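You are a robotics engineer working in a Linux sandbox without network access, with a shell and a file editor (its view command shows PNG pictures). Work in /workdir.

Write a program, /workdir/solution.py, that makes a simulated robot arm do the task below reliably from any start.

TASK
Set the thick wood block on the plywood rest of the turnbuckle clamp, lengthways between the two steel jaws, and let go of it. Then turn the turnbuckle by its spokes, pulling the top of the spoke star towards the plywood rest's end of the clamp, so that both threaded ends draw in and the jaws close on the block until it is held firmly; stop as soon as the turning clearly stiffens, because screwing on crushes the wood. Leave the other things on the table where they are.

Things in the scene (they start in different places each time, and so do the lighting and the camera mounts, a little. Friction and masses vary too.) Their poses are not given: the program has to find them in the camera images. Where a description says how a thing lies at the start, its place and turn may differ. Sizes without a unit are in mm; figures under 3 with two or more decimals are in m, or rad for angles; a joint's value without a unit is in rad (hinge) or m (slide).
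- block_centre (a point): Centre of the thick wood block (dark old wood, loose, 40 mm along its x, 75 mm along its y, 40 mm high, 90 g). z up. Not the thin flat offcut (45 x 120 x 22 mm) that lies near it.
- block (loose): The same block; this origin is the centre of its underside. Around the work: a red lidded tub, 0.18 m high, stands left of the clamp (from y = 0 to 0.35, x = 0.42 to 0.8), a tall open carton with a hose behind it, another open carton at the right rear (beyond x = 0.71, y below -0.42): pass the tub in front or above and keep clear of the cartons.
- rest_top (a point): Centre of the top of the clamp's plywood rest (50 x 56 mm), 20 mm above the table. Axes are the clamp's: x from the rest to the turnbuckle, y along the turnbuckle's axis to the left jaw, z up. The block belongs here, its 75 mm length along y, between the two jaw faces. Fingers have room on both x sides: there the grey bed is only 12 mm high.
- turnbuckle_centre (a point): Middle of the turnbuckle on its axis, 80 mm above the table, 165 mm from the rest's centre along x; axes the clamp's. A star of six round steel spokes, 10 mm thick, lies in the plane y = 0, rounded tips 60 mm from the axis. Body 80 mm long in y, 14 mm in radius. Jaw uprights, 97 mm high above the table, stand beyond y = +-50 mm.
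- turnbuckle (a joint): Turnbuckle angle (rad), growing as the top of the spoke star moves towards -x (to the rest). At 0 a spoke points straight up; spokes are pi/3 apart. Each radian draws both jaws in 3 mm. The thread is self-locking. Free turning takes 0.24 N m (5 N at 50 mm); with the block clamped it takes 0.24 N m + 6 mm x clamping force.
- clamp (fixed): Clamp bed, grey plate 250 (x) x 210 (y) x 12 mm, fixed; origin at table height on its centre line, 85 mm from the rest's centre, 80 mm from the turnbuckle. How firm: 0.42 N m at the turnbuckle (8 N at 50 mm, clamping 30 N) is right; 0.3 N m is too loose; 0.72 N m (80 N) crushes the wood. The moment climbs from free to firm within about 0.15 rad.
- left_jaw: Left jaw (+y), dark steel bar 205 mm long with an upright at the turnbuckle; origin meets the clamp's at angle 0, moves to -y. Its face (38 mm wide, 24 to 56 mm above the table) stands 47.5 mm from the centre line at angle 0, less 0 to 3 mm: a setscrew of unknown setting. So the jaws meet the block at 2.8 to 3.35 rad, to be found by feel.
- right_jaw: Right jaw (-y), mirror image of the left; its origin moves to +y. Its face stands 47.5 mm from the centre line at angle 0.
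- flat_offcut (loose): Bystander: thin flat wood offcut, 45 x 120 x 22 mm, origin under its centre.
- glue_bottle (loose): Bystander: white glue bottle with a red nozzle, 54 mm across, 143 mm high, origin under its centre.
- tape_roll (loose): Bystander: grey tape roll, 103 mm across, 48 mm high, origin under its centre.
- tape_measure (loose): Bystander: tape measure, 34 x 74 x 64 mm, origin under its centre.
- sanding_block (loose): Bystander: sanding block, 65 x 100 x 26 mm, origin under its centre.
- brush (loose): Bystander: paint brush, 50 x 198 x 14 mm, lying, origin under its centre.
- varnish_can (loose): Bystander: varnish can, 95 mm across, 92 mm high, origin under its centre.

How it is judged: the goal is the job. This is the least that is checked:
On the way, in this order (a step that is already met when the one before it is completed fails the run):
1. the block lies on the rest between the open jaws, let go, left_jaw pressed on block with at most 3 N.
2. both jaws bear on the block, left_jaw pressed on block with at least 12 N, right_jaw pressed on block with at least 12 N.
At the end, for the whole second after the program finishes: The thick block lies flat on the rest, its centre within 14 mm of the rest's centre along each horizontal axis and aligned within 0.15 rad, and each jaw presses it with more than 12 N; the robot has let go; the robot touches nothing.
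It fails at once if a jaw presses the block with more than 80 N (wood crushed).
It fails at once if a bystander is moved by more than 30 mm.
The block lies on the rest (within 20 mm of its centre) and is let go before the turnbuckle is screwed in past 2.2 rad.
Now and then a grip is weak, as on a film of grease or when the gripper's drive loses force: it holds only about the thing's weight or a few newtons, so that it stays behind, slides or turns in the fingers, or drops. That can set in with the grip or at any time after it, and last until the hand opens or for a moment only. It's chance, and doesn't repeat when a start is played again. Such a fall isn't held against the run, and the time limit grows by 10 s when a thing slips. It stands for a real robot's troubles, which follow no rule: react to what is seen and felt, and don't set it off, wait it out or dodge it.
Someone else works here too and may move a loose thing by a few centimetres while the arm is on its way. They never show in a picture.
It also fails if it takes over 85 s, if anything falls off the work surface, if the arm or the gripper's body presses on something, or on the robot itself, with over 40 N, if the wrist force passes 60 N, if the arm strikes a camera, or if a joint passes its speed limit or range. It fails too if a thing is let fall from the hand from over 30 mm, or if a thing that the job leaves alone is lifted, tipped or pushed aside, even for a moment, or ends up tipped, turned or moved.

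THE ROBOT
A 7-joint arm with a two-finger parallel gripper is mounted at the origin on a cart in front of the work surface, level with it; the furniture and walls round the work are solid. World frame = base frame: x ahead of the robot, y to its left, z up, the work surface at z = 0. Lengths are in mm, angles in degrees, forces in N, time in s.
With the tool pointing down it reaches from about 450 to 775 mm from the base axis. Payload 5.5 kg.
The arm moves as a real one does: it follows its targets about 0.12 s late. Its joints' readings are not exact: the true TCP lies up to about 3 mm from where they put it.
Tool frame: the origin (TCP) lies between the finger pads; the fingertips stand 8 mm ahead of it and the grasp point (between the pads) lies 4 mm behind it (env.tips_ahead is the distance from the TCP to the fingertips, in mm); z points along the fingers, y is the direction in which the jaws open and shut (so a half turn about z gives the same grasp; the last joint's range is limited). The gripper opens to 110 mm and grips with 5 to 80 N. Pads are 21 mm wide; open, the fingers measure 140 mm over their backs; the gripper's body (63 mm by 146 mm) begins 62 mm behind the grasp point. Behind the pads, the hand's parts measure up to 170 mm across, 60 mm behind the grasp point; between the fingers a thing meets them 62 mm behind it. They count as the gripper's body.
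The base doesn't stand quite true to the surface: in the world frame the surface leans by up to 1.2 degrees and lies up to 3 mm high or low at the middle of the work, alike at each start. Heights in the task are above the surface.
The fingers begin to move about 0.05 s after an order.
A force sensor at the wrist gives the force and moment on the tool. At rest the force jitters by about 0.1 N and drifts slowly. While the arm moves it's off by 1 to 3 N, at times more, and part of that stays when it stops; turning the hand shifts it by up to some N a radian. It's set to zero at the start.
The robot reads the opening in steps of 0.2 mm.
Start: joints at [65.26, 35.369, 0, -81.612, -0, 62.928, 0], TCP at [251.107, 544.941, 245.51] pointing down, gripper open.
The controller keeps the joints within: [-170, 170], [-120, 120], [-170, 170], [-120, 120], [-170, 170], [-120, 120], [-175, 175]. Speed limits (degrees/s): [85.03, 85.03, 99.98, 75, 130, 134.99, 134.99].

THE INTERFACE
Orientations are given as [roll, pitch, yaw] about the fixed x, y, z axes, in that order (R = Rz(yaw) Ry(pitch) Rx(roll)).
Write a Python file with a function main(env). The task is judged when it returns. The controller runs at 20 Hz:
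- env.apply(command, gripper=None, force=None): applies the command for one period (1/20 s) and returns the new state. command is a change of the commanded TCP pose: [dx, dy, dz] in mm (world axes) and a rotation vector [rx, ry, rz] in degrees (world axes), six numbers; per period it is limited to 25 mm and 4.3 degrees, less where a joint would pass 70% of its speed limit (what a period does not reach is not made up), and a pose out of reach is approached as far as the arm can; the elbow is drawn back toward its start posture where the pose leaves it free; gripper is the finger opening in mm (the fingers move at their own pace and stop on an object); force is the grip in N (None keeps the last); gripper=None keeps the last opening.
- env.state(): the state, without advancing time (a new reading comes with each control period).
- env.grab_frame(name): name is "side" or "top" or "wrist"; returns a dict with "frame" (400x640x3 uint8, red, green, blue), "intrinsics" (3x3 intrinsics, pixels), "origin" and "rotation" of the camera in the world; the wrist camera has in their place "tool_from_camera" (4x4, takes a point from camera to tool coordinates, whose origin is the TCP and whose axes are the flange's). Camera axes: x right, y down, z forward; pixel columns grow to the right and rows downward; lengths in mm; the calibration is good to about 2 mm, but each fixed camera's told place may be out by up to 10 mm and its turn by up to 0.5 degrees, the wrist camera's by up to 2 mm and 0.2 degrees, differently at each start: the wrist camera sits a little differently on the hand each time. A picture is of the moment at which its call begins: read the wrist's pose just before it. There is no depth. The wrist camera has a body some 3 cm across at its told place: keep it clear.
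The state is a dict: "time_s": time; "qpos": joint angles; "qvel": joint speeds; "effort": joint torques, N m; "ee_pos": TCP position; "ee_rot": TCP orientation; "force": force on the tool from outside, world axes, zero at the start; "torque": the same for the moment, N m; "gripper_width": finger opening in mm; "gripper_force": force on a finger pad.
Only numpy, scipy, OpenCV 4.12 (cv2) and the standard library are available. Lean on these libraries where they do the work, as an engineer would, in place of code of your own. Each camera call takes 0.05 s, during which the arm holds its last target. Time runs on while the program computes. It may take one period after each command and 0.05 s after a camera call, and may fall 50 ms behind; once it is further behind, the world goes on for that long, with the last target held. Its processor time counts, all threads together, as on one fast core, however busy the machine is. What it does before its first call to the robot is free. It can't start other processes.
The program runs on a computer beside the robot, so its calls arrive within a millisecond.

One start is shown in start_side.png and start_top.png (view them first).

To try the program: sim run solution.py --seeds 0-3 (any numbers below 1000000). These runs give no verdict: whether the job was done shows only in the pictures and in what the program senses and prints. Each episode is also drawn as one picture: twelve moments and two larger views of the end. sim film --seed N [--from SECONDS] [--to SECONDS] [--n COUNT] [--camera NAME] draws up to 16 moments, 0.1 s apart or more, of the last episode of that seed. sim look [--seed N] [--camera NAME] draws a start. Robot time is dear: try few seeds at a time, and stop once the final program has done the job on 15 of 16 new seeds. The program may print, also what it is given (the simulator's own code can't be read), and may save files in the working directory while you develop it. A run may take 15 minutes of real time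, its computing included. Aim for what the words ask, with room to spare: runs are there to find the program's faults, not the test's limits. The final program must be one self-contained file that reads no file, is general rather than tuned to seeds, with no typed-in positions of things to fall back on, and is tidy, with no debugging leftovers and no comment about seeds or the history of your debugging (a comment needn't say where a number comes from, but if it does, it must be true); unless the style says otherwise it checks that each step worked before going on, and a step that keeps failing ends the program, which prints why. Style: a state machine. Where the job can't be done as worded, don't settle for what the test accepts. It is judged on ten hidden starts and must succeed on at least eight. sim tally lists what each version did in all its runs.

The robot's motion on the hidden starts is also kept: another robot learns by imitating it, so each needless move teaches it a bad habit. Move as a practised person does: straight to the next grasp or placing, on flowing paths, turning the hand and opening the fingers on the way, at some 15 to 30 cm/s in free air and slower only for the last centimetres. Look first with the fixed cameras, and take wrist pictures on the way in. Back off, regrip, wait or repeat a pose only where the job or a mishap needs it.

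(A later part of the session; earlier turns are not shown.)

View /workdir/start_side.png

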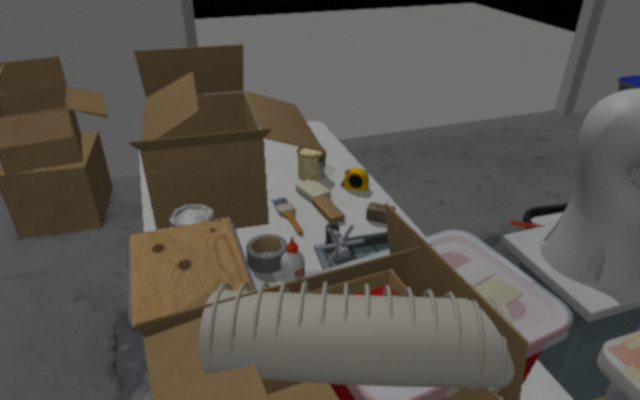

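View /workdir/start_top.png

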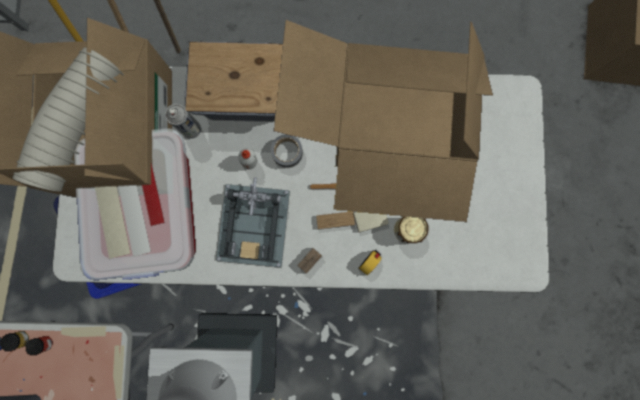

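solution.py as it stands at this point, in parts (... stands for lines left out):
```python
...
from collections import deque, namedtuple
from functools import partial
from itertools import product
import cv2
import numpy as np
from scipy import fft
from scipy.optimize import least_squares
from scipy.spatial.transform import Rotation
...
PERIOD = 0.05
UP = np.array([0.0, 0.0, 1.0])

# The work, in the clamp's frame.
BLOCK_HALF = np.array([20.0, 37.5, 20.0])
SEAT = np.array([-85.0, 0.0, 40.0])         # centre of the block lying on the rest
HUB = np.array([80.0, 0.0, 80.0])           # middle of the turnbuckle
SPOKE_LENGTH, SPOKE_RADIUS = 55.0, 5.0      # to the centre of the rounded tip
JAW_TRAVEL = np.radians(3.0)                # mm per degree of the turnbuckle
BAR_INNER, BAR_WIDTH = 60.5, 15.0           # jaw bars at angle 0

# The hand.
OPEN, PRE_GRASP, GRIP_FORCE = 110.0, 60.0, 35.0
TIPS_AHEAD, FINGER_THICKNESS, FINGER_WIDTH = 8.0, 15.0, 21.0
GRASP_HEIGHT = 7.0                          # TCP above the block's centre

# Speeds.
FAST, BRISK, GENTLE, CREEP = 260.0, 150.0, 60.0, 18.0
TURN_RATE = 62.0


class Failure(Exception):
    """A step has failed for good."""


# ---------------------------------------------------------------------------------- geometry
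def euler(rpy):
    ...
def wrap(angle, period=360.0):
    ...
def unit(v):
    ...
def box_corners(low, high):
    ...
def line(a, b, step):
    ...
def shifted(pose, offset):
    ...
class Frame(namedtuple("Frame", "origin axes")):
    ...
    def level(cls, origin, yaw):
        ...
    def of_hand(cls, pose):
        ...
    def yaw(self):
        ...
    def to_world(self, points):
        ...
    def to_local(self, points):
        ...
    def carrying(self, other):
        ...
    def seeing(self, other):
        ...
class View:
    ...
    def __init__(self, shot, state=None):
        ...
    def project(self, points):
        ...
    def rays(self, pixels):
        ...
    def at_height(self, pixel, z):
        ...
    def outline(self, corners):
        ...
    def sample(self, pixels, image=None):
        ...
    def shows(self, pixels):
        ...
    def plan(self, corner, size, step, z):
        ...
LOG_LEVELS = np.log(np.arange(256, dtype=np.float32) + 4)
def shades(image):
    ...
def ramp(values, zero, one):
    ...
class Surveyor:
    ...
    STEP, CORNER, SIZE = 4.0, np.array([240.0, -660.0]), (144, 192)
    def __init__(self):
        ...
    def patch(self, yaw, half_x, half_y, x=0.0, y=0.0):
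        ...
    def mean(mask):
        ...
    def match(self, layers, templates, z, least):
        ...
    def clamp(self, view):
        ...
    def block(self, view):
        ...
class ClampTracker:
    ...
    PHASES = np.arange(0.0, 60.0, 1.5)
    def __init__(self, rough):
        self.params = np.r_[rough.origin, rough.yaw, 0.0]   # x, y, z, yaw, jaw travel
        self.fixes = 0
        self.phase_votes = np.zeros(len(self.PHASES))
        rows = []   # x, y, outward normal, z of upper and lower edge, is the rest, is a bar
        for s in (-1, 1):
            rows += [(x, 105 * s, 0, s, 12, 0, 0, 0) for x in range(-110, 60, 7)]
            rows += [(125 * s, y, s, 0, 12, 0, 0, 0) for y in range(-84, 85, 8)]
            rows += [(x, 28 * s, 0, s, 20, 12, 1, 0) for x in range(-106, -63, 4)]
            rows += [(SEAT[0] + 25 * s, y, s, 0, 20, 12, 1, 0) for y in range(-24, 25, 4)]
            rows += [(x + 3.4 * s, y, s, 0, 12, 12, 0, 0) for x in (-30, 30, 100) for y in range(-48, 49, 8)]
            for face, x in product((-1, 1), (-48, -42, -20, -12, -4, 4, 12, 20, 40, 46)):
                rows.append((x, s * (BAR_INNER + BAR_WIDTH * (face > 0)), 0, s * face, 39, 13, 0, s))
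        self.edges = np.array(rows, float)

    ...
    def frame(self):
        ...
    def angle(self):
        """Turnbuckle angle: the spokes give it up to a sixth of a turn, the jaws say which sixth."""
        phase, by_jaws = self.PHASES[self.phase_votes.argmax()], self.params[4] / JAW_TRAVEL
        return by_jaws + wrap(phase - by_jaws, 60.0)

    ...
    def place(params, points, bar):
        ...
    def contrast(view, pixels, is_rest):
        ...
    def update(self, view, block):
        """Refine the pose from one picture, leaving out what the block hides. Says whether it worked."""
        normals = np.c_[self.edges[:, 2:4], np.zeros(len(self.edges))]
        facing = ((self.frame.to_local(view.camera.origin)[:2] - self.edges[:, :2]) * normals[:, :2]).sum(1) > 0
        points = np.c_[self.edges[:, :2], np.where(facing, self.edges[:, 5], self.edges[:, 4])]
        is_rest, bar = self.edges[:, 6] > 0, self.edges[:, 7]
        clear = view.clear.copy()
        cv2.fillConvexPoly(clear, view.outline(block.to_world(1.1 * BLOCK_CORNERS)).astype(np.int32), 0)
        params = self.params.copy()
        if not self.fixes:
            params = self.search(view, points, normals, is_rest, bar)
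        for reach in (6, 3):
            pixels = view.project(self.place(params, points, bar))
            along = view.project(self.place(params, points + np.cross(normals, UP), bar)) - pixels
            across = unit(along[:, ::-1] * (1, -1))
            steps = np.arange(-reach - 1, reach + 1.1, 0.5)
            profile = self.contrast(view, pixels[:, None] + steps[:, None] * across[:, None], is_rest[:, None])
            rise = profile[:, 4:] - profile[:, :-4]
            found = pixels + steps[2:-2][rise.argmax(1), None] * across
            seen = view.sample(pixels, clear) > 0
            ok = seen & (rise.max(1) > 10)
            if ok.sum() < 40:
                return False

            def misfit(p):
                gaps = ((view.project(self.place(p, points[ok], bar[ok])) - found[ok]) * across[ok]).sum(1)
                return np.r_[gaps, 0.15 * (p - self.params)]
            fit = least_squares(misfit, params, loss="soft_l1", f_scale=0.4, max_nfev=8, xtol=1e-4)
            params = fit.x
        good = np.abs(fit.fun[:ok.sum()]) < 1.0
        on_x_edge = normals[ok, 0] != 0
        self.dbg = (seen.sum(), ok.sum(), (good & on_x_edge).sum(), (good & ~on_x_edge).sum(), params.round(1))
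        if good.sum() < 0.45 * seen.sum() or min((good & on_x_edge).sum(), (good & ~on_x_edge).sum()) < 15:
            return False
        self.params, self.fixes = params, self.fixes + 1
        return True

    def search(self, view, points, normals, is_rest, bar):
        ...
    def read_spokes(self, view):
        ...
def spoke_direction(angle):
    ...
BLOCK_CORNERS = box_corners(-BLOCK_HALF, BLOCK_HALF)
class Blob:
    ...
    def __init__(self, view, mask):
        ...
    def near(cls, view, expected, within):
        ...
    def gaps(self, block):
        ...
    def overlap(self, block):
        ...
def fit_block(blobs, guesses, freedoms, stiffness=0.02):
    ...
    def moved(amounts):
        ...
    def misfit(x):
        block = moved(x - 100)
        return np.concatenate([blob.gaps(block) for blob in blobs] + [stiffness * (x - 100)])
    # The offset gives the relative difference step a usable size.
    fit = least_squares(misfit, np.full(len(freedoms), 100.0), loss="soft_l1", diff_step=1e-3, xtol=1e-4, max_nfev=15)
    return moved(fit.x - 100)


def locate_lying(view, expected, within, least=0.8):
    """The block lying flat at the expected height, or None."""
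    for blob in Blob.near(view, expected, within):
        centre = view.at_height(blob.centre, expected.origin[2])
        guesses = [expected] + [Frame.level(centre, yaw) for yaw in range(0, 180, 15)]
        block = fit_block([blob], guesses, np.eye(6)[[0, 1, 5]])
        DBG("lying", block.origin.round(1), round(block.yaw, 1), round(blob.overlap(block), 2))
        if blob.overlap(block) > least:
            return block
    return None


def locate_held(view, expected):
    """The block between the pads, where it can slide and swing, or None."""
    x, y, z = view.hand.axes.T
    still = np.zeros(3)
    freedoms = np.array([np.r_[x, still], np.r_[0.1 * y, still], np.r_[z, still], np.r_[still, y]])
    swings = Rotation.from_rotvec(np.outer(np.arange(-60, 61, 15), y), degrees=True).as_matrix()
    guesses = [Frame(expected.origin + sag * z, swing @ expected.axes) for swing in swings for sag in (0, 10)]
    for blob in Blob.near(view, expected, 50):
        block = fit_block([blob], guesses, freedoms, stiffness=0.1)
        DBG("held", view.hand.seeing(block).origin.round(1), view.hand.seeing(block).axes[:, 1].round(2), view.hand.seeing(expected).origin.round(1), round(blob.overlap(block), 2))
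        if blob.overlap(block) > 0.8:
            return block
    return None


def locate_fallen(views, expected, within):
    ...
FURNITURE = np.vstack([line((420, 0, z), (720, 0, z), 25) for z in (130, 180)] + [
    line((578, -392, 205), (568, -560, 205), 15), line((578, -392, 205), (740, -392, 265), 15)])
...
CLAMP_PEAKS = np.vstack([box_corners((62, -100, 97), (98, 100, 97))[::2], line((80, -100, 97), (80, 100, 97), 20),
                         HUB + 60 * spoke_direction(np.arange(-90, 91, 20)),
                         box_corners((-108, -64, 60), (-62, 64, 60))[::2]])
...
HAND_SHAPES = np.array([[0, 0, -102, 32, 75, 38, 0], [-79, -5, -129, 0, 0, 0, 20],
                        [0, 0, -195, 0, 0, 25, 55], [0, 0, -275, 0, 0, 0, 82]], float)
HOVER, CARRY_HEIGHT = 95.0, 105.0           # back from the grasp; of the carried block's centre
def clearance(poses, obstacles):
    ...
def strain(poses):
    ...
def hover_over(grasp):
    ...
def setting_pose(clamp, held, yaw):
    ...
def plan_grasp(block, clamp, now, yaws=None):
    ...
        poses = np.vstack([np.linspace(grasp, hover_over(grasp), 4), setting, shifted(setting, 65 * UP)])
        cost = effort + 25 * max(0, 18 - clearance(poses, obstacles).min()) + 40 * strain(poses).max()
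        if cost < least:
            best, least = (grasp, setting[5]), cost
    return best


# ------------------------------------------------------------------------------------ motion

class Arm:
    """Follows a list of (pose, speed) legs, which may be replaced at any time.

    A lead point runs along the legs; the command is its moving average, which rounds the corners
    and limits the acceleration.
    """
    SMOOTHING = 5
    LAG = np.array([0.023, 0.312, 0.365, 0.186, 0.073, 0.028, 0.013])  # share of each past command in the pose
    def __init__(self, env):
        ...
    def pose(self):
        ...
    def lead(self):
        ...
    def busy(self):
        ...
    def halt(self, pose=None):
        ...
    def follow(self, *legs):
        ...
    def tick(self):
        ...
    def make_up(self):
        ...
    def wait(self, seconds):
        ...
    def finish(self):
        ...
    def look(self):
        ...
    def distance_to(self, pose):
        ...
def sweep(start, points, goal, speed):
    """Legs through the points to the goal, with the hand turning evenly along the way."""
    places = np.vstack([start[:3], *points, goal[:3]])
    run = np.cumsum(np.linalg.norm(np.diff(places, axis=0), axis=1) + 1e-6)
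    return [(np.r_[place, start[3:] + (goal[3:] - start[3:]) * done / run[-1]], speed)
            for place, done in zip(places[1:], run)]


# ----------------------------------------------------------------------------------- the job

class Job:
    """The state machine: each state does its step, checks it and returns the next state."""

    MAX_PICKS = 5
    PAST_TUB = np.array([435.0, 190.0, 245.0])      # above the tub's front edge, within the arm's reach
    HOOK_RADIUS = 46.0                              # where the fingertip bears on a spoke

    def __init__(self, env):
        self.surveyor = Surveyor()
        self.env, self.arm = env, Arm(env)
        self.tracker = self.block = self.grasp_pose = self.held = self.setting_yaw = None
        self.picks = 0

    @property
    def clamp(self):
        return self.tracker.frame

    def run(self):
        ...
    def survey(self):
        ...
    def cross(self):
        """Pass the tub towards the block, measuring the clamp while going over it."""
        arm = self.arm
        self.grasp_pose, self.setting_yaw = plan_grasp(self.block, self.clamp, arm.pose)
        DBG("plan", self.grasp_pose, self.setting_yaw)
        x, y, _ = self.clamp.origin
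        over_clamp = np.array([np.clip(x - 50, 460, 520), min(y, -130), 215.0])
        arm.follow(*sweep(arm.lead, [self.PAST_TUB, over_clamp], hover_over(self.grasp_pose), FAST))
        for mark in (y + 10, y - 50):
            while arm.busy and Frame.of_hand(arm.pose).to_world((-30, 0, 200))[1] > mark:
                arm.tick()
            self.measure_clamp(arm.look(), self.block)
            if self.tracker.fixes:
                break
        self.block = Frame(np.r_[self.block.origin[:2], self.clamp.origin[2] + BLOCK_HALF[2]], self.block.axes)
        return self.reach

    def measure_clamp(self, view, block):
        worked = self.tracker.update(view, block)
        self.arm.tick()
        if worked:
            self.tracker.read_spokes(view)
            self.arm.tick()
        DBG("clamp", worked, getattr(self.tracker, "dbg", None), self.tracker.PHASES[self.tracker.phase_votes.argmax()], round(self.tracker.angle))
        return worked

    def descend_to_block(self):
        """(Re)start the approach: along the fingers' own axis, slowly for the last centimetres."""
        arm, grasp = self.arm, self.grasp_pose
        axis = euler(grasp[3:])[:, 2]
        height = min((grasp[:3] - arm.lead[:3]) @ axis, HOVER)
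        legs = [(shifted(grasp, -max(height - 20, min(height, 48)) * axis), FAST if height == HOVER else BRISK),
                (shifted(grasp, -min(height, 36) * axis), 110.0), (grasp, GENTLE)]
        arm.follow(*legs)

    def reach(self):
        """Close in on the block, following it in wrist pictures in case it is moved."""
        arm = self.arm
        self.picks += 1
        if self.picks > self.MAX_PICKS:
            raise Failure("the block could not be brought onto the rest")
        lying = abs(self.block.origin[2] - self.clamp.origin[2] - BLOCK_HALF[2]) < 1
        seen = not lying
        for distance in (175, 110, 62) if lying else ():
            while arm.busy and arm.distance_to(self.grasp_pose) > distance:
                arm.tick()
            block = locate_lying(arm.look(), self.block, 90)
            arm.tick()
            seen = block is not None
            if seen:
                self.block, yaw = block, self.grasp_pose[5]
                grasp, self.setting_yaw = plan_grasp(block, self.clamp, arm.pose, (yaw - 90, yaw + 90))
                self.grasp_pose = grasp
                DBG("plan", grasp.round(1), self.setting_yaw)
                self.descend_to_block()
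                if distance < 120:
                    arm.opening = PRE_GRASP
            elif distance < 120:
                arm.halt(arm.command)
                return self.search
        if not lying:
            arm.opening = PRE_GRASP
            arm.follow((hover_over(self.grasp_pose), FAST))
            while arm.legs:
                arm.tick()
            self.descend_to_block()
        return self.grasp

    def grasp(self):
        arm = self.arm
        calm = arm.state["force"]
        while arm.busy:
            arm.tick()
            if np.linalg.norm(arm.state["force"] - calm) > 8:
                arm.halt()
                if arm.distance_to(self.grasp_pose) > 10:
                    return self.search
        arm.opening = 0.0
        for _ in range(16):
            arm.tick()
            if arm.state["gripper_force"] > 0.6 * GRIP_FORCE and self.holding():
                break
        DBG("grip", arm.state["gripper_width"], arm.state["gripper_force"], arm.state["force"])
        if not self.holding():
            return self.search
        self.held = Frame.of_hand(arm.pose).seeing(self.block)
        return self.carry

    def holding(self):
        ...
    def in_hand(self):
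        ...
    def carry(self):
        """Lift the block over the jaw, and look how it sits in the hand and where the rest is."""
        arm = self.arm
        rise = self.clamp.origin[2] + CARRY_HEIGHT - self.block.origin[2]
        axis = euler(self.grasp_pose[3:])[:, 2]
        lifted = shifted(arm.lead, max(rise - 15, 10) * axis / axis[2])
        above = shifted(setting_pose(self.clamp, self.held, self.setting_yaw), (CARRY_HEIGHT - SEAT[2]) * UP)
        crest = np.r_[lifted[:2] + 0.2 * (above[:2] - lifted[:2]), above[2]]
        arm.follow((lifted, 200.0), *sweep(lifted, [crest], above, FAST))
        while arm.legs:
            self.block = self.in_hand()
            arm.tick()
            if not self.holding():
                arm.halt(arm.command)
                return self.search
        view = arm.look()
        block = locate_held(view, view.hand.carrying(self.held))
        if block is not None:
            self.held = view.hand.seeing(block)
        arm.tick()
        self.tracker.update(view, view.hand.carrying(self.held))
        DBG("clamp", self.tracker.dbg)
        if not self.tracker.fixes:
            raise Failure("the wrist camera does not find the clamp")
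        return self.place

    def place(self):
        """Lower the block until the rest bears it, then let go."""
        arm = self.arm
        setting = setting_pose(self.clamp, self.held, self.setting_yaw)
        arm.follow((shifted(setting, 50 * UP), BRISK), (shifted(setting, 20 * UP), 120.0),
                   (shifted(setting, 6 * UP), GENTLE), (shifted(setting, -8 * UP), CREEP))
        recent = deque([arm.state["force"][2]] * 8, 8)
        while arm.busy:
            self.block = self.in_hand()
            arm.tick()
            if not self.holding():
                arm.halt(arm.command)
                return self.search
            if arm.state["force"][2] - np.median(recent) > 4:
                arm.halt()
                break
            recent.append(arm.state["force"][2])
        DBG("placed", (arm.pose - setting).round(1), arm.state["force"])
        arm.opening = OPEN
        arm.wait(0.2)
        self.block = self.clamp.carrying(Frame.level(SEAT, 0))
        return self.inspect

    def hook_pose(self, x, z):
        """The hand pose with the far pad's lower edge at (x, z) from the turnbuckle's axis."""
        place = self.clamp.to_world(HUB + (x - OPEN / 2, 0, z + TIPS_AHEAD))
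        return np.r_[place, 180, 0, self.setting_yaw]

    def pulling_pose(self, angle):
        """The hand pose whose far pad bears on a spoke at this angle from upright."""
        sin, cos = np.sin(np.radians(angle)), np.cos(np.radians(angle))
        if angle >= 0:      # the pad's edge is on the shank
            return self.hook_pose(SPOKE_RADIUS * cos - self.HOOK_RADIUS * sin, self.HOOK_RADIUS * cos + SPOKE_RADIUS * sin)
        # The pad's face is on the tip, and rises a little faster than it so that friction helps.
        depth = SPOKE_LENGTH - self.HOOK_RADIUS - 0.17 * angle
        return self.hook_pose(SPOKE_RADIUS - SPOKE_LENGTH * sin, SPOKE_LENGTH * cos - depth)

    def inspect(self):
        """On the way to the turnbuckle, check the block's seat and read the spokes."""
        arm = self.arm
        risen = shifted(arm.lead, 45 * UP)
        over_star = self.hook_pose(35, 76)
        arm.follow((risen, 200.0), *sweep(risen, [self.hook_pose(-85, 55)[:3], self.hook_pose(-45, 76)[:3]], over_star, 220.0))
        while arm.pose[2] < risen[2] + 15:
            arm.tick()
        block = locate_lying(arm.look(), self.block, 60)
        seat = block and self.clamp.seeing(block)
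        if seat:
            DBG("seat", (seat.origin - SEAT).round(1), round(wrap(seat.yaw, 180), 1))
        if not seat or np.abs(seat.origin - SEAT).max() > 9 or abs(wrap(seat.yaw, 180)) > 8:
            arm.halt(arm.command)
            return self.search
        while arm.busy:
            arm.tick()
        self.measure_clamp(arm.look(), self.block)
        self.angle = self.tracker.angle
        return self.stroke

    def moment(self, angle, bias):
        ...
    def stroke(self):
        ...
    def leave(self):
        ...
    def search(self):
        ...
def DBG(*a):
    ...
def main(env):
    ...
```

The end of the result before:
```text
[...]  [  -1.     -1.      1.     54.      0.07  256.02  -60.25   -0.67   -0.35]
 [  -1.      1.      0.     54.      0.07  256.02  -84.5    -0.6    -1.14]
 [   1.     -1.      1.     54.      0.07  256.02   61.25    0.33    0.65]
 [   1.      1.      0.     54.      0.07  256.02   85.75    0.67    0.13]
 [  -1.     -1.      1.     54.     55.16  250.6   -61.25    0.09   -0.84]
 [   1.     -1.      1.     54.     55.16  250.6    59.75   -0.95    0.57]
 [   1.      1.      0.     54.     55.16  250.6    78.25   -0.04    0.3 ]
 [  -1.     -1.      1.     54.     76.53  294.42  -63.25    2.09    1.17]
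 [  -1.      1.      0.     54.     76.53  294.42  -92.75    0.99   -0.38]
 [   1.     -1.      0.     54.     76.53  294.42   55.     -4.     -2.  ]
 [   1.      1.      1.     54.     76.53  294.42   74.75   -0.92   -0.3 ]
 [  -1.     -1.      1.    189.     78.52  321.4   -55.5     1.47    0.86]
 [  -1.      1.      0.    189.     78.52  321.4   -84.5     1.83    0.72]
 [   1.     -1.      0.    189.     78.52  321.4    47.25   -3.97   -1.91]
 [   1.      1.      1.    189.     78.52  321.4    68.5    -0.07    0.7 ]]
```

```bash
cd /workdir; python3 - <<'E'
s=open('solution.py').read()
def rep(a,b):
    global s
    assert s.count(a)==1,(a,s.count(a)); s=s.replace(a,b)
def between(a,b,new):
    global s
    i=s.index(a);j=s.index(b,i);s=s[:i]+new+s[j:]
rep('BAR_INNER, BAR_WIDTH = 60.5, 15.0 ','BAR_INNER, BAR_WIDTH = 62.0, 16.0 ')
rep('s * face, 39, 13, 0, s','s * face, 42, 18, 0, s')
rep('110.0, 60.0, 35.0','110.0, 56.0, 35.0')
rep('''rough.yaw, 0.0]   # x, y, z, yaw, jaw travel
        self.fixes = 0''','''rough.yaw, 1.5]   # x, y, z, yaw, jaw travel
        self.fixes = []                                     # jaw travel in each picture that fitted''')
rep('self.params[4] / JAW_TRAVEL','np.median(self.fixes) / JAW_TRAVEL')
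rep('self.params, self.fixes = params, self.fixes + 1','self.params = params\n        self.fixes.append(params[4])')
rep('round(self.tracker.angle))','self.tracker.fixes and round(self.tracker.angle), np.round(np.array(self.tracker.fixes)/JAW_TRAVEL))')
rep('''FAST, BRISK, GENTLE, CREEP = 260.0, 150.0, 60.0, 18.0
TURN_RATE = 62.0
''','''FAST, BRISK, GENTLE, FEEL, CREEP = 260.0, 150.0, 60.0, 16.0, 3.5
TURN_RATE = 62.0

# Turning the turnbuckle.
FREE_MOMENT = 0.24
STIFFER, FIRM = 0.08, 0.18                  # above the free moment: jaws touching, clamping with 30 N
FIRST_TOUCH, LAST_TOUCH = 160.0, 192.0      # angles between which the jaws meet the block
STROKE_END = 30.0                           # a spoke is pulled this far past upright
HOOK_RADIUS = 46.0                          # where the pad's edge bears on a spoke
''')
between('def locate_lying(','def locate_held(','''def locate_resting(view, expected, within, least=0.8):
    """The block at the expected height and attitude, but shifted or turned on its support, or None."""
    for blob in Blob.near(view, expected, within):
        centre = view.at_height(blob.centre, expected.origin[2])
        guesses = [expected] + [Frame(centre, euler([0, 0, turn]) @ expected.axes) for turn in range(-90, 90, 15)]
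        block = fit_block([blob], guesses, np.eye(6)[[0, 1, 5]])
        DBG("lying", block.origin.round(1), round(block.yaw, 1), round(blob.overlap(block), 2))
        if blob.overlap(block) > least:
            return block
    return None


''')
rep('''# ------------------------------------------------------------------------------------ motion
''','''def hook_path(angle):
    """Where the pad's lower edge is, as (x, z) from the turnbuckle's axis, to bear on a spoke at this angle."""
    sin, cos = np.sin(np.radians(angle)), np.cos(np.radians(angle))
    if angle >= 0:      # the edge is on the shank
        return np.array([SPOKE_RADIUS * cos - HOOK_RADIUS * sin, HOOK_RADIUS * cos + SPOKE_RADIUS * sin])
    # The pad's face is on the tip, and rises a little faster than it so that friction helps.
    depth = SPOKE_LENGTH - HOOK_RADIUS - 0.17 * angle
    return np.array([SPOKE_RADIUS - SPOKE_LENGTH * sin, SPOKE_LENGTH * cos - depth])


def hook_entry(angle):
    """Points, as in hook_path, that lead over a spoke's tip and down behind it."""
    x, z = hook_path(angle)
    tip_x, _, tip_z = SPOKE_LENGTH * spoke_direction(np.array(angle))
    behind = max(x, tip_x + SPOKE_RADIUS) + 8
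    return [(behind - 4, tip_z + 19), (behind + 3, tip_z + 9), (behind, z)]


def pull_moment(angle, pad_force, down_force):
    """Moment on the turnbuckle, from the force on the pad's face and the drag along it."""
    sin, cos = np.sin(np.radians(angle)), np.cos(np.radians(angle))
    on_shank = pad_force * HOOK_RADIUS / cos
    on_tip = pad_force * SPOKE_LENGTH * cos + down_force * (SPOKE_RADIUS - SPOKE_LENGTH * sin)
    return (on_tip + ramp(angle, -4, 2) * (on_shank - on_tip)) / 1000


# ------------------------------------------------------------------------------------ motion
''')
rep('''    HOOK_RADIUS = 46.0                              # where the fingertip bears on a spoke
''','')
rep('''        self.picks = 0
''','''        self.picks = 0
        self.turned = 0.0           # turnbuckle angle at which the spoke being pulled stands upright
        self.spoke = 0.0            # that spoke's angle from upright
        self.free_moments = []
        self.idle_force = deque([0.0], 5)
''')
between('    def descend_to_block(','    def grasp(','''    def aim(self, block, yaws=None):
        self.block = block
        self.grasp_pose, self.setting_yaw = plan_grasp(block, self.clamp, self.arm.pose, yaws)
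        DBG("plan", self.grasp_pose.round(1), self.setting_yaw)

    def descend(self):
        """Line up above the block, then go down along the fingers, slowly for the last centimetres."""
        grasp = self.grasp_pose
        axis = euler(grasp[3:])[:, 2]
        height = (grasp[:3] - self.arm.lead[:3]) @ axis
        lined_up = np.clip(height - 25, 40, HOVER)
        self.arm.follow((shifted(grasp, -lined_up * axis), FAST if height > HOVER else BRISK),
                        (shifted(grasp, -32 * axis), 120.0), (grasp, GENTLE))

    def reach(self):
        """Close in on the block, following it in wrist pictures in case it is moved."""
        arm = self.arm
        self.picks += 1
        if self.picks > self.MAX_PICKS:
            raise Failure("the block could not be brought onto the rest")
        marks = [mark for mark in (175, 115) if arm.distance_to(self.grasp_pose) > mark - 25] + [60]
        for mark in marks:
            while arm.busy and arm.distance_to(self.grasp_pose) > mark:
                arm.tick()
            if mark < 120:
                arm.opening = PRE_GRASP
            block = locate_resting(arm.look(), self.block, 90)
            if block is None and mark < 120:
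                arm.halt(arm.command)
                return self.search
            arm.tick()
            if block is not None:
                if mark == marks[-1] and len(marks) < 6 and np.linalg.norm(block.origin - self.block.origin) > 10:
                    marks.append(52)
                self.aim(block, (self.grasp_pose[5] - 90, self.grasp_pose[5] + 90))
                self.descend()
        return self.grasp

''')
rep('''        self.grasp_pose, self.setting_yaw = plan_grasp(self.block, self.clamp, arm.pose)
        DBG("plan", self.grasp_pose, self.setting_yaw)
''','''        self.aim(self.block)
''')
between('        arm.follow((shifted(setting, 50 * UP)','        DBG("placed"','''        arm.follow((shifted(setting, 50 * UP), BRISK), (shifted(setting, 18 * UP), 120.0),
                   (shifted(setting, 4 * UP), GENTLE), (shifted(setting, -10 * UP), FEEL))
        recent = deque([arm.state["force"][2]], 6)
        while arm.busy:
            self.block = self.in_hand()
            arm.tick()
            if not self.holding():
                arm.halt(arm.command)
                return self.search
            height = arm.pose[2] - setting[2]
            if height < 30 and arm.state["force"][2] - np.median(recent) > (2.0 if height < 5 else 4.0):
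                arm.halt()
                break
            recent.append(arm.state["force"][2])
''')
between('    def pulling_pose(','    def inspect(','')
rep('locate_lying(arm.look(), self.block, 60)','locate_resting(arm.look(), self.block, 60)')
between('        self.angle = self.tracker.angle','def DBG(','''        if not self.tracker.phase_votes.any():
            raise Failure("the wrist camera does not find the spokes")
        self.spoke = wrap(self.tracker.angle + 15, 60.0) - 15
        self.turned = self.tracker.angle - self.spoke
        return self.hook

    def hook(self):
        """Bring the far finger over the next spoke's tip and down behind it."""
        arm = self.arm
        if self.turned + self.spoke > LAST_TOUCH + 15:
            raise Failure("the turnbuckle does not stiffen where the jaws should meet the block")
        arm.legs += [(self.hook_pose(*point), 115.0) for point in hook_entry(self.spoke)]
        while arm.legs:
            arm.tick()
        return self.pull

    def pulling(self, speed):
        """Pull the spoke to the stroke's end; yields the moment above free turning in each period of contact."""
        arm = self.arm
        arm.follow(*[(self.hook_pose(*hook_path(angle)), speed) for angle in np.linspace(self.spoke, STROKE_END, 20)])
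        angles = np.arange(-60.0, 61.0, 3.0)
        along = [-hook_path(angle)[0] for angle in angles]
        free = np.median(self.free_moments) if len(self.free_moments) > 4 else FREE_MOMENT
        while arm.busy:
            arm.tick()
            pad_force = 2 * arm.state["gripper_force"]      # the reading is the mean of the two pads
            if pad_force < 0.3:
                self.idle_force.append(arm.state["force"][2])
                continue
            edge = self.clamp.to_local(arm.pose[:3])[0] - HUB[0] + OPEN / 2
            self.spoke = float(np.interp(-edge, along, angles))
            moment = pull_moment(self.spoke, pad_force, np.median(self.idle_force) - arm.state["force"][2])
            DBG("M %.1f %.1f %.3f free %.3f" % (self.spoke, self.turned + self.spoke, moment, free), (arm.state["force"] @ self.clamp.axes).round(1), round(pad_force, 2))
            yield moment, moment - free

    def pull(self):
        """One stroke: brisk while the jaws are known to be clear of the block, else slow enough to feel them."""
        arm = self.arm
        clear = self.turned + STROKE_END < FIRST_TOUCH - 5
        felt = 0
        for felt, (moment, extra) in enumerate(self.pulling(GENTLE if clear else FEEL), 1):
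            if felt <= 3:       # the knock of setting the turnbuckle going
                continue
            if extra > (FIRM if clear else STIFFER):
                arm.halt()
                return self.tighten
            if clear:
                self.free_moments.append(moment)
        if not felt:
            raise Failure("the finger missed the spoke")
        return self.next_spoke

    def next_spoke(self):
        self.arm.follow((self.hook_pose(*hook_path(STROKE_END) + (8, 19)), 115.0))
        self.turned, self.spoke = self.turned + 60, STROKE_END - 60
        return self.hook

    def tighten(self):
        """Creep on until the moment says that the block is held firmly."""
        start = self.spoke
        for _, extra in self.pulling(CREEP):
            if extra > FIRM:
                self.arm.halt()
                return self.leave
            if extra < STIFFER / 2 and self.spoke > start + 2:
                return self.pull
        return self.next_spoke

    def leave(self):
        """Take the finger off the spoke, and check that it was the block that stopped the turning."""
        arm = self.arm
        back = shifted(arm.lead, self.clamp.axes @ (5, 0, 4))
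        arm.follow((back, GENTLE), (shifted(back, 50 * UP), BRISK))
        arm.finish()
        angle = self.turned + self.spoke
        if angle < FIRST_TOUCH - 10:
            raise Failure(f"the turnbuckle stiffened at {angle:.0f} degrees, before the jaws can have met the block")
        if not self.seated(arm.look(), 13):
            raise Failure("the block is no longer seen squarely between the jaws")
        print(f"Block clamped; the turnbuckle stands at {angle:.0f} degrees.")
        return None

    def search(self):
        """Let go and find the block again, wherever and however it lies."""
        arm = self.arm
        table = self.clamp.origin[2]
        expected = Frame.level([*self.block.origin[:2], table + BLOCK_HALF[2]], self.block.yaw)
        arm.opening = max(arm.opening, PRE_GRASP)
        arm.wait(0.2)
        axis = euler(arm.lead[3:])[:, 2]
        arm.follow((shifted(arm.lead, max(table + 100 - arm.lead[2], 0) * axis / axis[2]), BRISK))
        arm.finish()
        arm.opening = OPEN
        views = [arm.look()]
        block = locate_resting(views[0], expected, 120, least=0.87)
        if block is not None and (np.abs(self.clamp.to_local(block.to_world(BLOCK_CORNERS))[:, :2]) < (125, 105)).all(1).any():
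            block = None        # on the clamp, so not at the table's height
        # Further pictures, from higher up and from either side, give its height and tilt.
        sideways = euler([0, 0, arm.lead[5]])[:, 1]
        over = np.r_[np.clip(expected.origin[0], 440, 500), expected.origin[1], table + 175, 180, 0, arm.lead[5]]
        for offset in (-35 * sideways, 35 * sideways, 70 * UP):
            if block is not None:
                break
            arm.follow((shifted(over, offset), FAST))
            arm.finish()
            views.append(arm.look())
            block = locate_fallen(views[-2:], expected, 200)
        if block is None:
            block = self.surveyor.block(View(self.env.grab_frame("top")))
        if block is None:
            raise Failure("the block is lost")
        self.aim(block)
        self.descend()
        return self.reach


''')
between('        block = locate_resting(arm.look(), self.block, 60)','            arm.halt(arm.command)','''        if not self.seated(arm.look(), 9):
''')
rep('''    def inspect(self):''','''    def seated(self, view, tolerance):
        block = locate_resting(view, self.block, 60)
        if block is None:
            return False
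        seat = self.clamp.seeing(block)
        DBG("seat", (seat.origin - SEAT).round(1), round(wrap(seat.yaw, 180), 1))
        return np.abs(seat.origin - SEAT).max() < tolerance and abs(wrap(seat.yaw, 180)) < 8

    def inspect(self):''')
open('solution.py','w').write(s)
E
cat > t9.py <<'E'
from solution import *
import solution
# kinematic check of finger-to-spoke clearance on the return path
class Env:
    def __init__(s,p): s.h=deque([np.array(p,float)]*7,7);s.t=0;s.tr=[]
    def state(s): return dict(time_s=s.t,ee_pos=Arm.LAG@np.array(s.h),ee_rot=np.array([180,0,90.]),force=np.zeros(3))
    def apply(s,c,**k): s.h.appendleft(s.h[0]+c[:3]);s.t+=.05;s.tr.append(s.state()['ee_pos'][[0,2]]);return s.state()
P=lambda p:np.r_[p[0],0,p[1],180,0,90]
def gap(p,a):
    pts=np.outer(np.linspace(14,55,42),spoke_direction(np.array(a*1.))[[0,2]]);dx=np.maximum(np.maximum(p[0]-pts[:,0],pts[:,0]-p[0]-15),0);dz=np.maximum(p[1]-pts[:,1],0);return np.hypot(dx,dz).min()-5
for start,a,pre in [(hook_path(30),-30,[hook_path(30)+(8,19)])]+[((35,76),a,[]) for a in(-45,-30,-10,0,14)]:
    e=Env(P(start)[:3]);A=Arm(e);A.follow(*[(P(p),115) for p in pre+hook_entry(a)])
    while A.legs:A.tick()
    A.follow((P(hook_path(a)),60));A.wait(.3)
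    print(a,[(int(p[0]),int(p[1]),round(float(min(gap(p,a),gap(p,a-60))))) for p in e.tr])
E
python3 t9.py; cat solution.py wrap.txt > dev.py; sim run dev.py --seeds 0-2
```

```text
-30 [(-18, 42, 19), (-18, 42, 19), (-18, 43, 20), (-17, 45, 20), (-15, 48, 20), (-13, 52, 20), (-10, 55, 19), (-6, 58, 17), (-2, 60, 15), (2, 62, 13), (8, 63, 11), (13, 64, 11), (19, 64, 12), (25, 64, 12), (30, 64, 12), (34, 62, 11), (37, 59, 11), (40, 55, 10), (41, 50, 9), (41, 45, 9), (41, 41, 9), (40, 38, 8), (38, 35, 6), (37, 34, 5), (35, 33, 3)]
-45 [(35, 75, 32), (35, 75, 32), (35, 74, 31), (37, 72, 29), (39, 70, 26), (41, 66, 23), (44, 62, 19), (47, 57, 16), (50, 52, 13), (51, 47, 11), (52, 42, 9), (53, 37, 9), (52, 32, 9), (51, 28, 8), (50, 25, 6), (48, 23, 5), (47, 22, 3)]
-30 [(35, 75, 24), (35, 75, 24), (35, 74, 23), (35, 72, 21), (37, 69, 19), (38, 65, 16), (39, 60, 13), (40, 55, 10), (41, 50, 9), (41, 45, 9), (40, 40, 8), (39, 37, 7), (37, 35, 5), (35, 34, 3)]
-10 [(34, 75, 29), (34, 75, 28), (33, 75, 27), (31, 75, 25), (28, 74, 23), (26, 72, 20), (24, 70, 17), (23, 66, 14), (23, 62, 11), (23, 57, 10), (23, 53, 9), (22, 49, 8), (21, 46, 6), (19, 44, 5), (17, 43, 3)]
0 [(34, 75, 36), (34, 75, 35), (33, 75, 34), (31, 75, 32), (27, 75, 30), (23, 74, 26), (19, 73, 22), (16, 72, 19), (14, 69, 16), (14, 66, 13), (13, 61, 10), (13, 57, 9), (12, 53, 8), (11, 50, 7), (9, 47, 5), (8, 46, 3)]
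14 [(34, 75, 33), (34, 75, 33), (33, 75, 33), (31, 75, 32), (27, 75, 32), (23, 74, 32), (18, 74, 32), (13, 73, 28), (8, 72, 24), (5, 70, 21), (3, 68, 17), (2, 64, 14), (2, 60, 12), (2, 55, 11), (1, 52, 9), (0, 49, 7), (-1, 47, 5), (-3, 46, 3)]
seed 0: ran (19.8 s)
  peaks (forces smoothed over 0.04 s; joint_speed as a share of its limit): {'wrist_N': 39.79, 'joint_speed': 0.59}
  printed:
    Block clamped; the turnbuckle stands at 183 degrees.
    d/r_9220962604 T=18.4 slow: [(0.1, 68), (3.65, 314), (3.7, 163), (3.95, 608), (4.3, 268), (4.7, 345)]
    0.00 STATE survey
    0.00 [ 560. -200.    0.] -13.999999999999998 [ 488. -408.   20.] 150.0
    0.00 STATE cross
    0.00 plan [ 488. -408.   27.  180.   12.  240.] 256.0
    3.70 clamp True (np.int64(260), np.int64(233), np.int64(83), np.int64(90), array([ 558.7, -200.7,    1.3,  -12.7,    3.3])) 51.0 51 [62.]
    3.70 STATE reach
    3.85 lying [ 482.  -411.8   21.3] 148.2 0.92
    3.95 plan [ 482.  -411.8   28.3  180.    12.   238.2] 257.3455120462113
    4.20 lying [ 483.2 -410.1   21.3] 146.5 0.89
    4.30 plan [ 483.2 -410.1   28.3  180.    12.   236.5] 257.3455120462113
    4.60 lying [ 483.6 -410.1   21.3] 146.7 0.93
    4.70 plan [ 483.6 -410.1   28.3  180.    12.   236.7] 257.3455120462113
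    4.70 STATE grasp
    5.75 grip 39.93 34.99570190906525 [-0.83  0.14  6.4 ]
    5.75 STATE carry
    7.05 held [ 2.5 -0.2  9.3] [ 0.98  0.   -0.21] [ 1.5 -0.   7. ] 0.98
    7.15 clamp (np.int64(217), np.int64(178), np.int64(89), np.int64(67), array([ 559.1, -201. ,   -0.1,  -12.5,    2.9]))
    7.15 STATE place
    8.30 placed [-0.   0.  -1.6 -0.   0.  -0. ] [-2.    2.83 24.02]
    8.50 STATE inspect
    9.05 lying [ 476.9 -182.7   39.9] -13.0 0.95
    9.05 seat [0.7 0.  0. ] -0.5
    9.95 clamp True (np.int64(200), np.int64(168), np.int64(71), np.int64(68), array([ 558.7, -199.1,    0.4,  -12.6,    3.2])) 54.0 54 [62. 56. 61.]
    9.95 STATE hook
    10.45 STATE pull
    11.30 STATE next_spoke
    11.30 STATE hook
    12.25 STATE pull
    13.50 STATE next_spoke
    13.50 STATE hook
    14.45 STATE pull
    17.20 STATE tighten
    17.80 STATE leave
    18.45 lying [ 477.5 -183.7   39.9] -13.5 0.88
    18.45 seat [ 2.4 -2.6 -0.4] -0.9
seed 1: ran (8.63 s, 0.98 s of it while the program computed)
  peaks (forces smoothed over 0.04 s; joint_speed as a share of its limit): {'wrist_N': 4.16, 'joint_speed': 0.61}
  printed:
    Stopped: the block is lost
    d/r_9220945048 T=6.9 slow: [(0.1, 67), (3.45, 395), (3.9, 68), (4.35, 435), (5.54, 1070), (6.36, 1038)]
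    0.00 STATE survey
    0.00 [ 560. -180.    0.] 9.999999999999998 [ 460. -400.   20.] 157.5
    0.00 STATE cross
    0.00 plan [ 460.  -400.    27.   180.     0.   247.5] 280.0
    3.50 clamp True (np.int64(260), np.int64(236), np.int64(83), np.int64(96), array([ 568.6, -191.6,    0.1,   11.1,    3.9])) 16.5 76 [75.]
    3.50 STATE reach
    3.80 lying [ 459.4 -428.3   20.1] 156.6 0.9
    3.90 plan [ 459.4 -428.3   27.1  180.     0.   246.6] 281.12649971875834
    4.25 lying [ 461.4 -422.5   20.1] 155.6 0.76
    4.25 STATE search
    4.55 lying [ 467.2 -414.4   20.1] 152.4 0.51
    5.10 fallen [ 462.1 -425.1    4.4] [ 0.04  0.48 -0.88] 0.526
    5.10 fallen [ 441.2 -383.9   93.6] [-0.13  0.05  0.99] 0.154
    5.10 fallen [ 463.6 -421.8    5. ] [-0.04  0.24  0.97] 0.545
    5.10 fallen [ 441.  -402.9   55.9] [ 0.02 -0.17  0.98] 0.198
    5.10 fallen [ 461.7 -425.2    3.3] [-0.03  0.49  0.87] 0.52
    5.10 fallen [ 455.1 -401.    79.7] [0.01 0.88 0.47] 0.29
    5.10 fallen [ 465.7 -422.2    2.2] [-0.97  0.16 -0.16] 0.517
    5.10 fallen [ 445.9 -390.    83.6] [-0.5  -0.17  0.85] 0.199
    5.10 fallen [ 406.3 -323.7   54.1] [-0.51 -0.02  0.86] 0.707
    5.10 fallen [ 403.7 -320.9   44. ] [-0.17  0.5   0.85] 0.712
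    5.10 fallen [ 405.3 -322.6   50. ] [-0.16 -0.37  0.91] 0.712
    5.10 fallen [ 409.2 -324.8   62.6] [-0.52 -0.41  0.75] 0.719
    5.10 fallen [ 404.7 -321.1   48.2] [ 0.51 -0.06  0.86] 0.705
    5.10 fallen [ 403.7 -320.8   44.2] [-0.18  0.49  0.85] 0.711
    5.10 fallen [ 404.3 -320.2   45.9] [ 0.17 -0.08  0.98] 0.692
    5.10 fallen [ 406.8 -324.1   56.4] [-0.51  0.46  0.73] 0.718
    5.10 fallen [ 666.2 -432.2    0.2] [-0.47 -0.27  0.84] 0.313
    5.10 fallen [ 619.7 -423.    28.6] [-0.45 -0.14 -0.88] 0.352
    5.10 fallen [ 641.7 -434.5   12.6] [ 0.37 -0.46  0.8 ] 0.384
    5.10 fallen [ 654.8 -432.1    8.1] [-0.52 -0.17  0.84] 0.351
    5.10 fallen [ 644.3 -437.2    2.4] [ 0.38 -0.02  0.92] 0.38
    5.10 fallen [ 609.2 -418.5   44.6] [-0.69  0.55 -0.48] 0.333
    5.10 fallen [ 645.6 -437.8    2.3] [ 0.4  -0.01  0.91] 0.399
    5.10 fallen [ 656.5 -437.1    3.8] [-0.72 -0.45  0.53] 0.363
    5.99 fallen [ 462.5 -422.4    0.4] [-0.86  0.51 -0.  ] 0.48
    5.99 fallen [ 457.1 -411.    35.9] [-0.35  0.76  0.55] 0.293
    5.99 fallen [ 486.8 -418.4   39.8] [0.27 0.19 0.94] 0.202
    5.99 fallen [ 450.2 -405.1   20.2] [-0.7   0.27 -0.66] 0.201
    5.99 fallen [ 448.1 -399.3   52.7] [ 0.62 -0.18  0.77] 0.206
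    5.99 fallen [ 462.1 -420.8   -5.9] [-0.02  0.11  0.99] 0.449
    5.99 fallen [ 462.7 -422.5    0.2] [-0.01 -0.5   0.86] 0.481
    5.99 fallen [ 464.  -422.3   -6.7] [0.68 0.74 0.02] 0.446
    5.99 fallen [ 405.4 -323.2   50.8] [-0.16 -0.41  0.9 ] 0.709
    5.99 fallen [ 402.5 -321.3   41.2] [-0.17  0.5   0.85] 0.705
    5.99 fallen [ 402.5 -322.1   42.5] [-0.17 -0.37  0.91] 0.717
    5.99 fallen [ 405.3 -323.5   48.7] [-0.49 -0.31  0.81] 0.711
    5.99 fallen [ 406.8 -323.9   53.7] [ 0.48 -0.5   0.72] 0.707
    5.99 fallen [ 403.  -321.7   42.4] [-0.18  0.52  0.84] 0.709
    5.99 fallen [ 403.  -322.2   43.8] [0.17 0.37 0.91] 0.715
    5.99 fallen [ 407.6 -323.7   50.1] [-0.8   0.44 -0.4 ] 0.681
    5.99 fallen [ 620.2 -425.3   30.4] [ 0.48 -0.33  0.81] 0.308
    5.99 fallen [ 624.3 -426.9   22.5] [0.48 0.08 0.88] 0.32
    5.99 fallen [ 643.1 -434.8    9.5] [ 0.29 -0.41  0.87] 0.365
    5.99 fallen [ 656.1 -430.7   16.7] [-0.51 -0.34  0.79] 0.293
    5.99 fallen [ 641.2 -436.6    5.8] [0.3  0.03 0.95] 0.373
    5.99 fallen [ 607.8 -421.7   49.4] [-0.81  0.38 -0.46] 0.259
    5.99 fallen [ 642.8 -436.2    7.2] [ 0.31 -0.73  0.61] 0.387
    5.99 fallen [ 651.8 -423.    30.6] [ 0.35  0.58 -0.74] 0.277
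    6.86 fallen [ 460.3 -420.4   -2.7] [0.07 0.21 0.97] 0.433
    6.86 fallen [ 457.7 -422.   -20.1] [ 1.   -0.02 -0.1 ] 0.4
    6.86 fallen [ 462.1 -420.5    4.6] [ 0.07 -0.61  0.79] 0.4
    6.86 fallen [ 485.9 -420.4   40.2] [0.54 0.19 0.82] 0.184
    6.86 fallen [ 458.1 -422.7  -15.2] [-0.06  0.46 -0.89] 0.413
    6.86 fallen [ 458.3 -421.8  -20. ] [ 0.99 -0.1  -0.07] 0.406
    6.86 fallen [ 459.5 -420.5  -11.7] [ 0.07 -0.85 -0.52] 0.417
    6.86 fallen [ 459.6 -420.2  -12.6] [-0.99  0.07 -0.08] 0.41
    6.86 fallen [ 407.  -325.4   52.8] [-0.22 -0.37  0.9 ] 0.716
    6.86 fallen [ 405.6 -325.1   48.3] [-0.23  0.53  0.82] 0.714
    6.86 fallen [ 405.7 -325.3   50.1] [-0.49 -0.35  0.8 ] 0.734
    6.86 fallen [ 408.6 -326.4   57.8] [-0.49 -0.36  0.79] 0.731
    6.86 fallen [ 408.2 -325.6   56.3] [ 0.49 -0.12  0.87] 0.697
    6.86 fallen [ 406.5 -325.4   51.1] [-0.22  0.51  0.83] 0.72
    6.86 fallen [ 406.5 -325.4   51.4] [0.22 0.37 0.9 ] 0.715
    6.86 fallen [ 404.  -324.3   46.4] [-0.48  0.47  0.74] 0.722
    6.86 fallen [ 593.6 -416.1   83.3] [ 0.96 -0.28  0.01] 0.255
    6.86 fallen [ 623.6 -425.8   31.5] [0.35 0.11 0.93] 0.328
    6.86 fallen [ 639.5 -433.6   17.8] [ 0.27 -0.37  0.89] 0.36
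    6.86 fallen [ 650.3 -429.9   22.6] [-0.39  0.05  0.92] 0.324
    6.86 fallen [ 652.6 -430.4   19.9] [0.38 0.16 0.91] 0.331
    6.86 fallen [ 646.4 -427.5   28.8] [-0.38  0.68  0.63] 0.334
    6.86 fallen [ 639.8 -434.9   15.1] [ 0.28 -0.7   0.66] 0.377
    6.86 fallen [ 638.2 -434.3   15.6] [ 0.29  0.8  -0.52] 0.373
seed 2: stopped at 14.32 s: the arm or the gripper's body pressed on something with over 40 N (gripper body/arm wrist3 on red_tub_c1) (14.32 s)
  peaks (forces smoothed over 0.04 s; joint_speed as a share of its limit): {'wrist_N': 46.57, 'joint_speed': 0.7}; upsets: ['block was moved 19 mm at 3.7 s']
seed 0 drawn, picture: /workdir/pics/film_7_0.png
seed 1 drawn, picture: /workdir/pics/film_7_1.png
seed 2 drawn, picture: /workdir/pics/film_7_2.png
3 run
```

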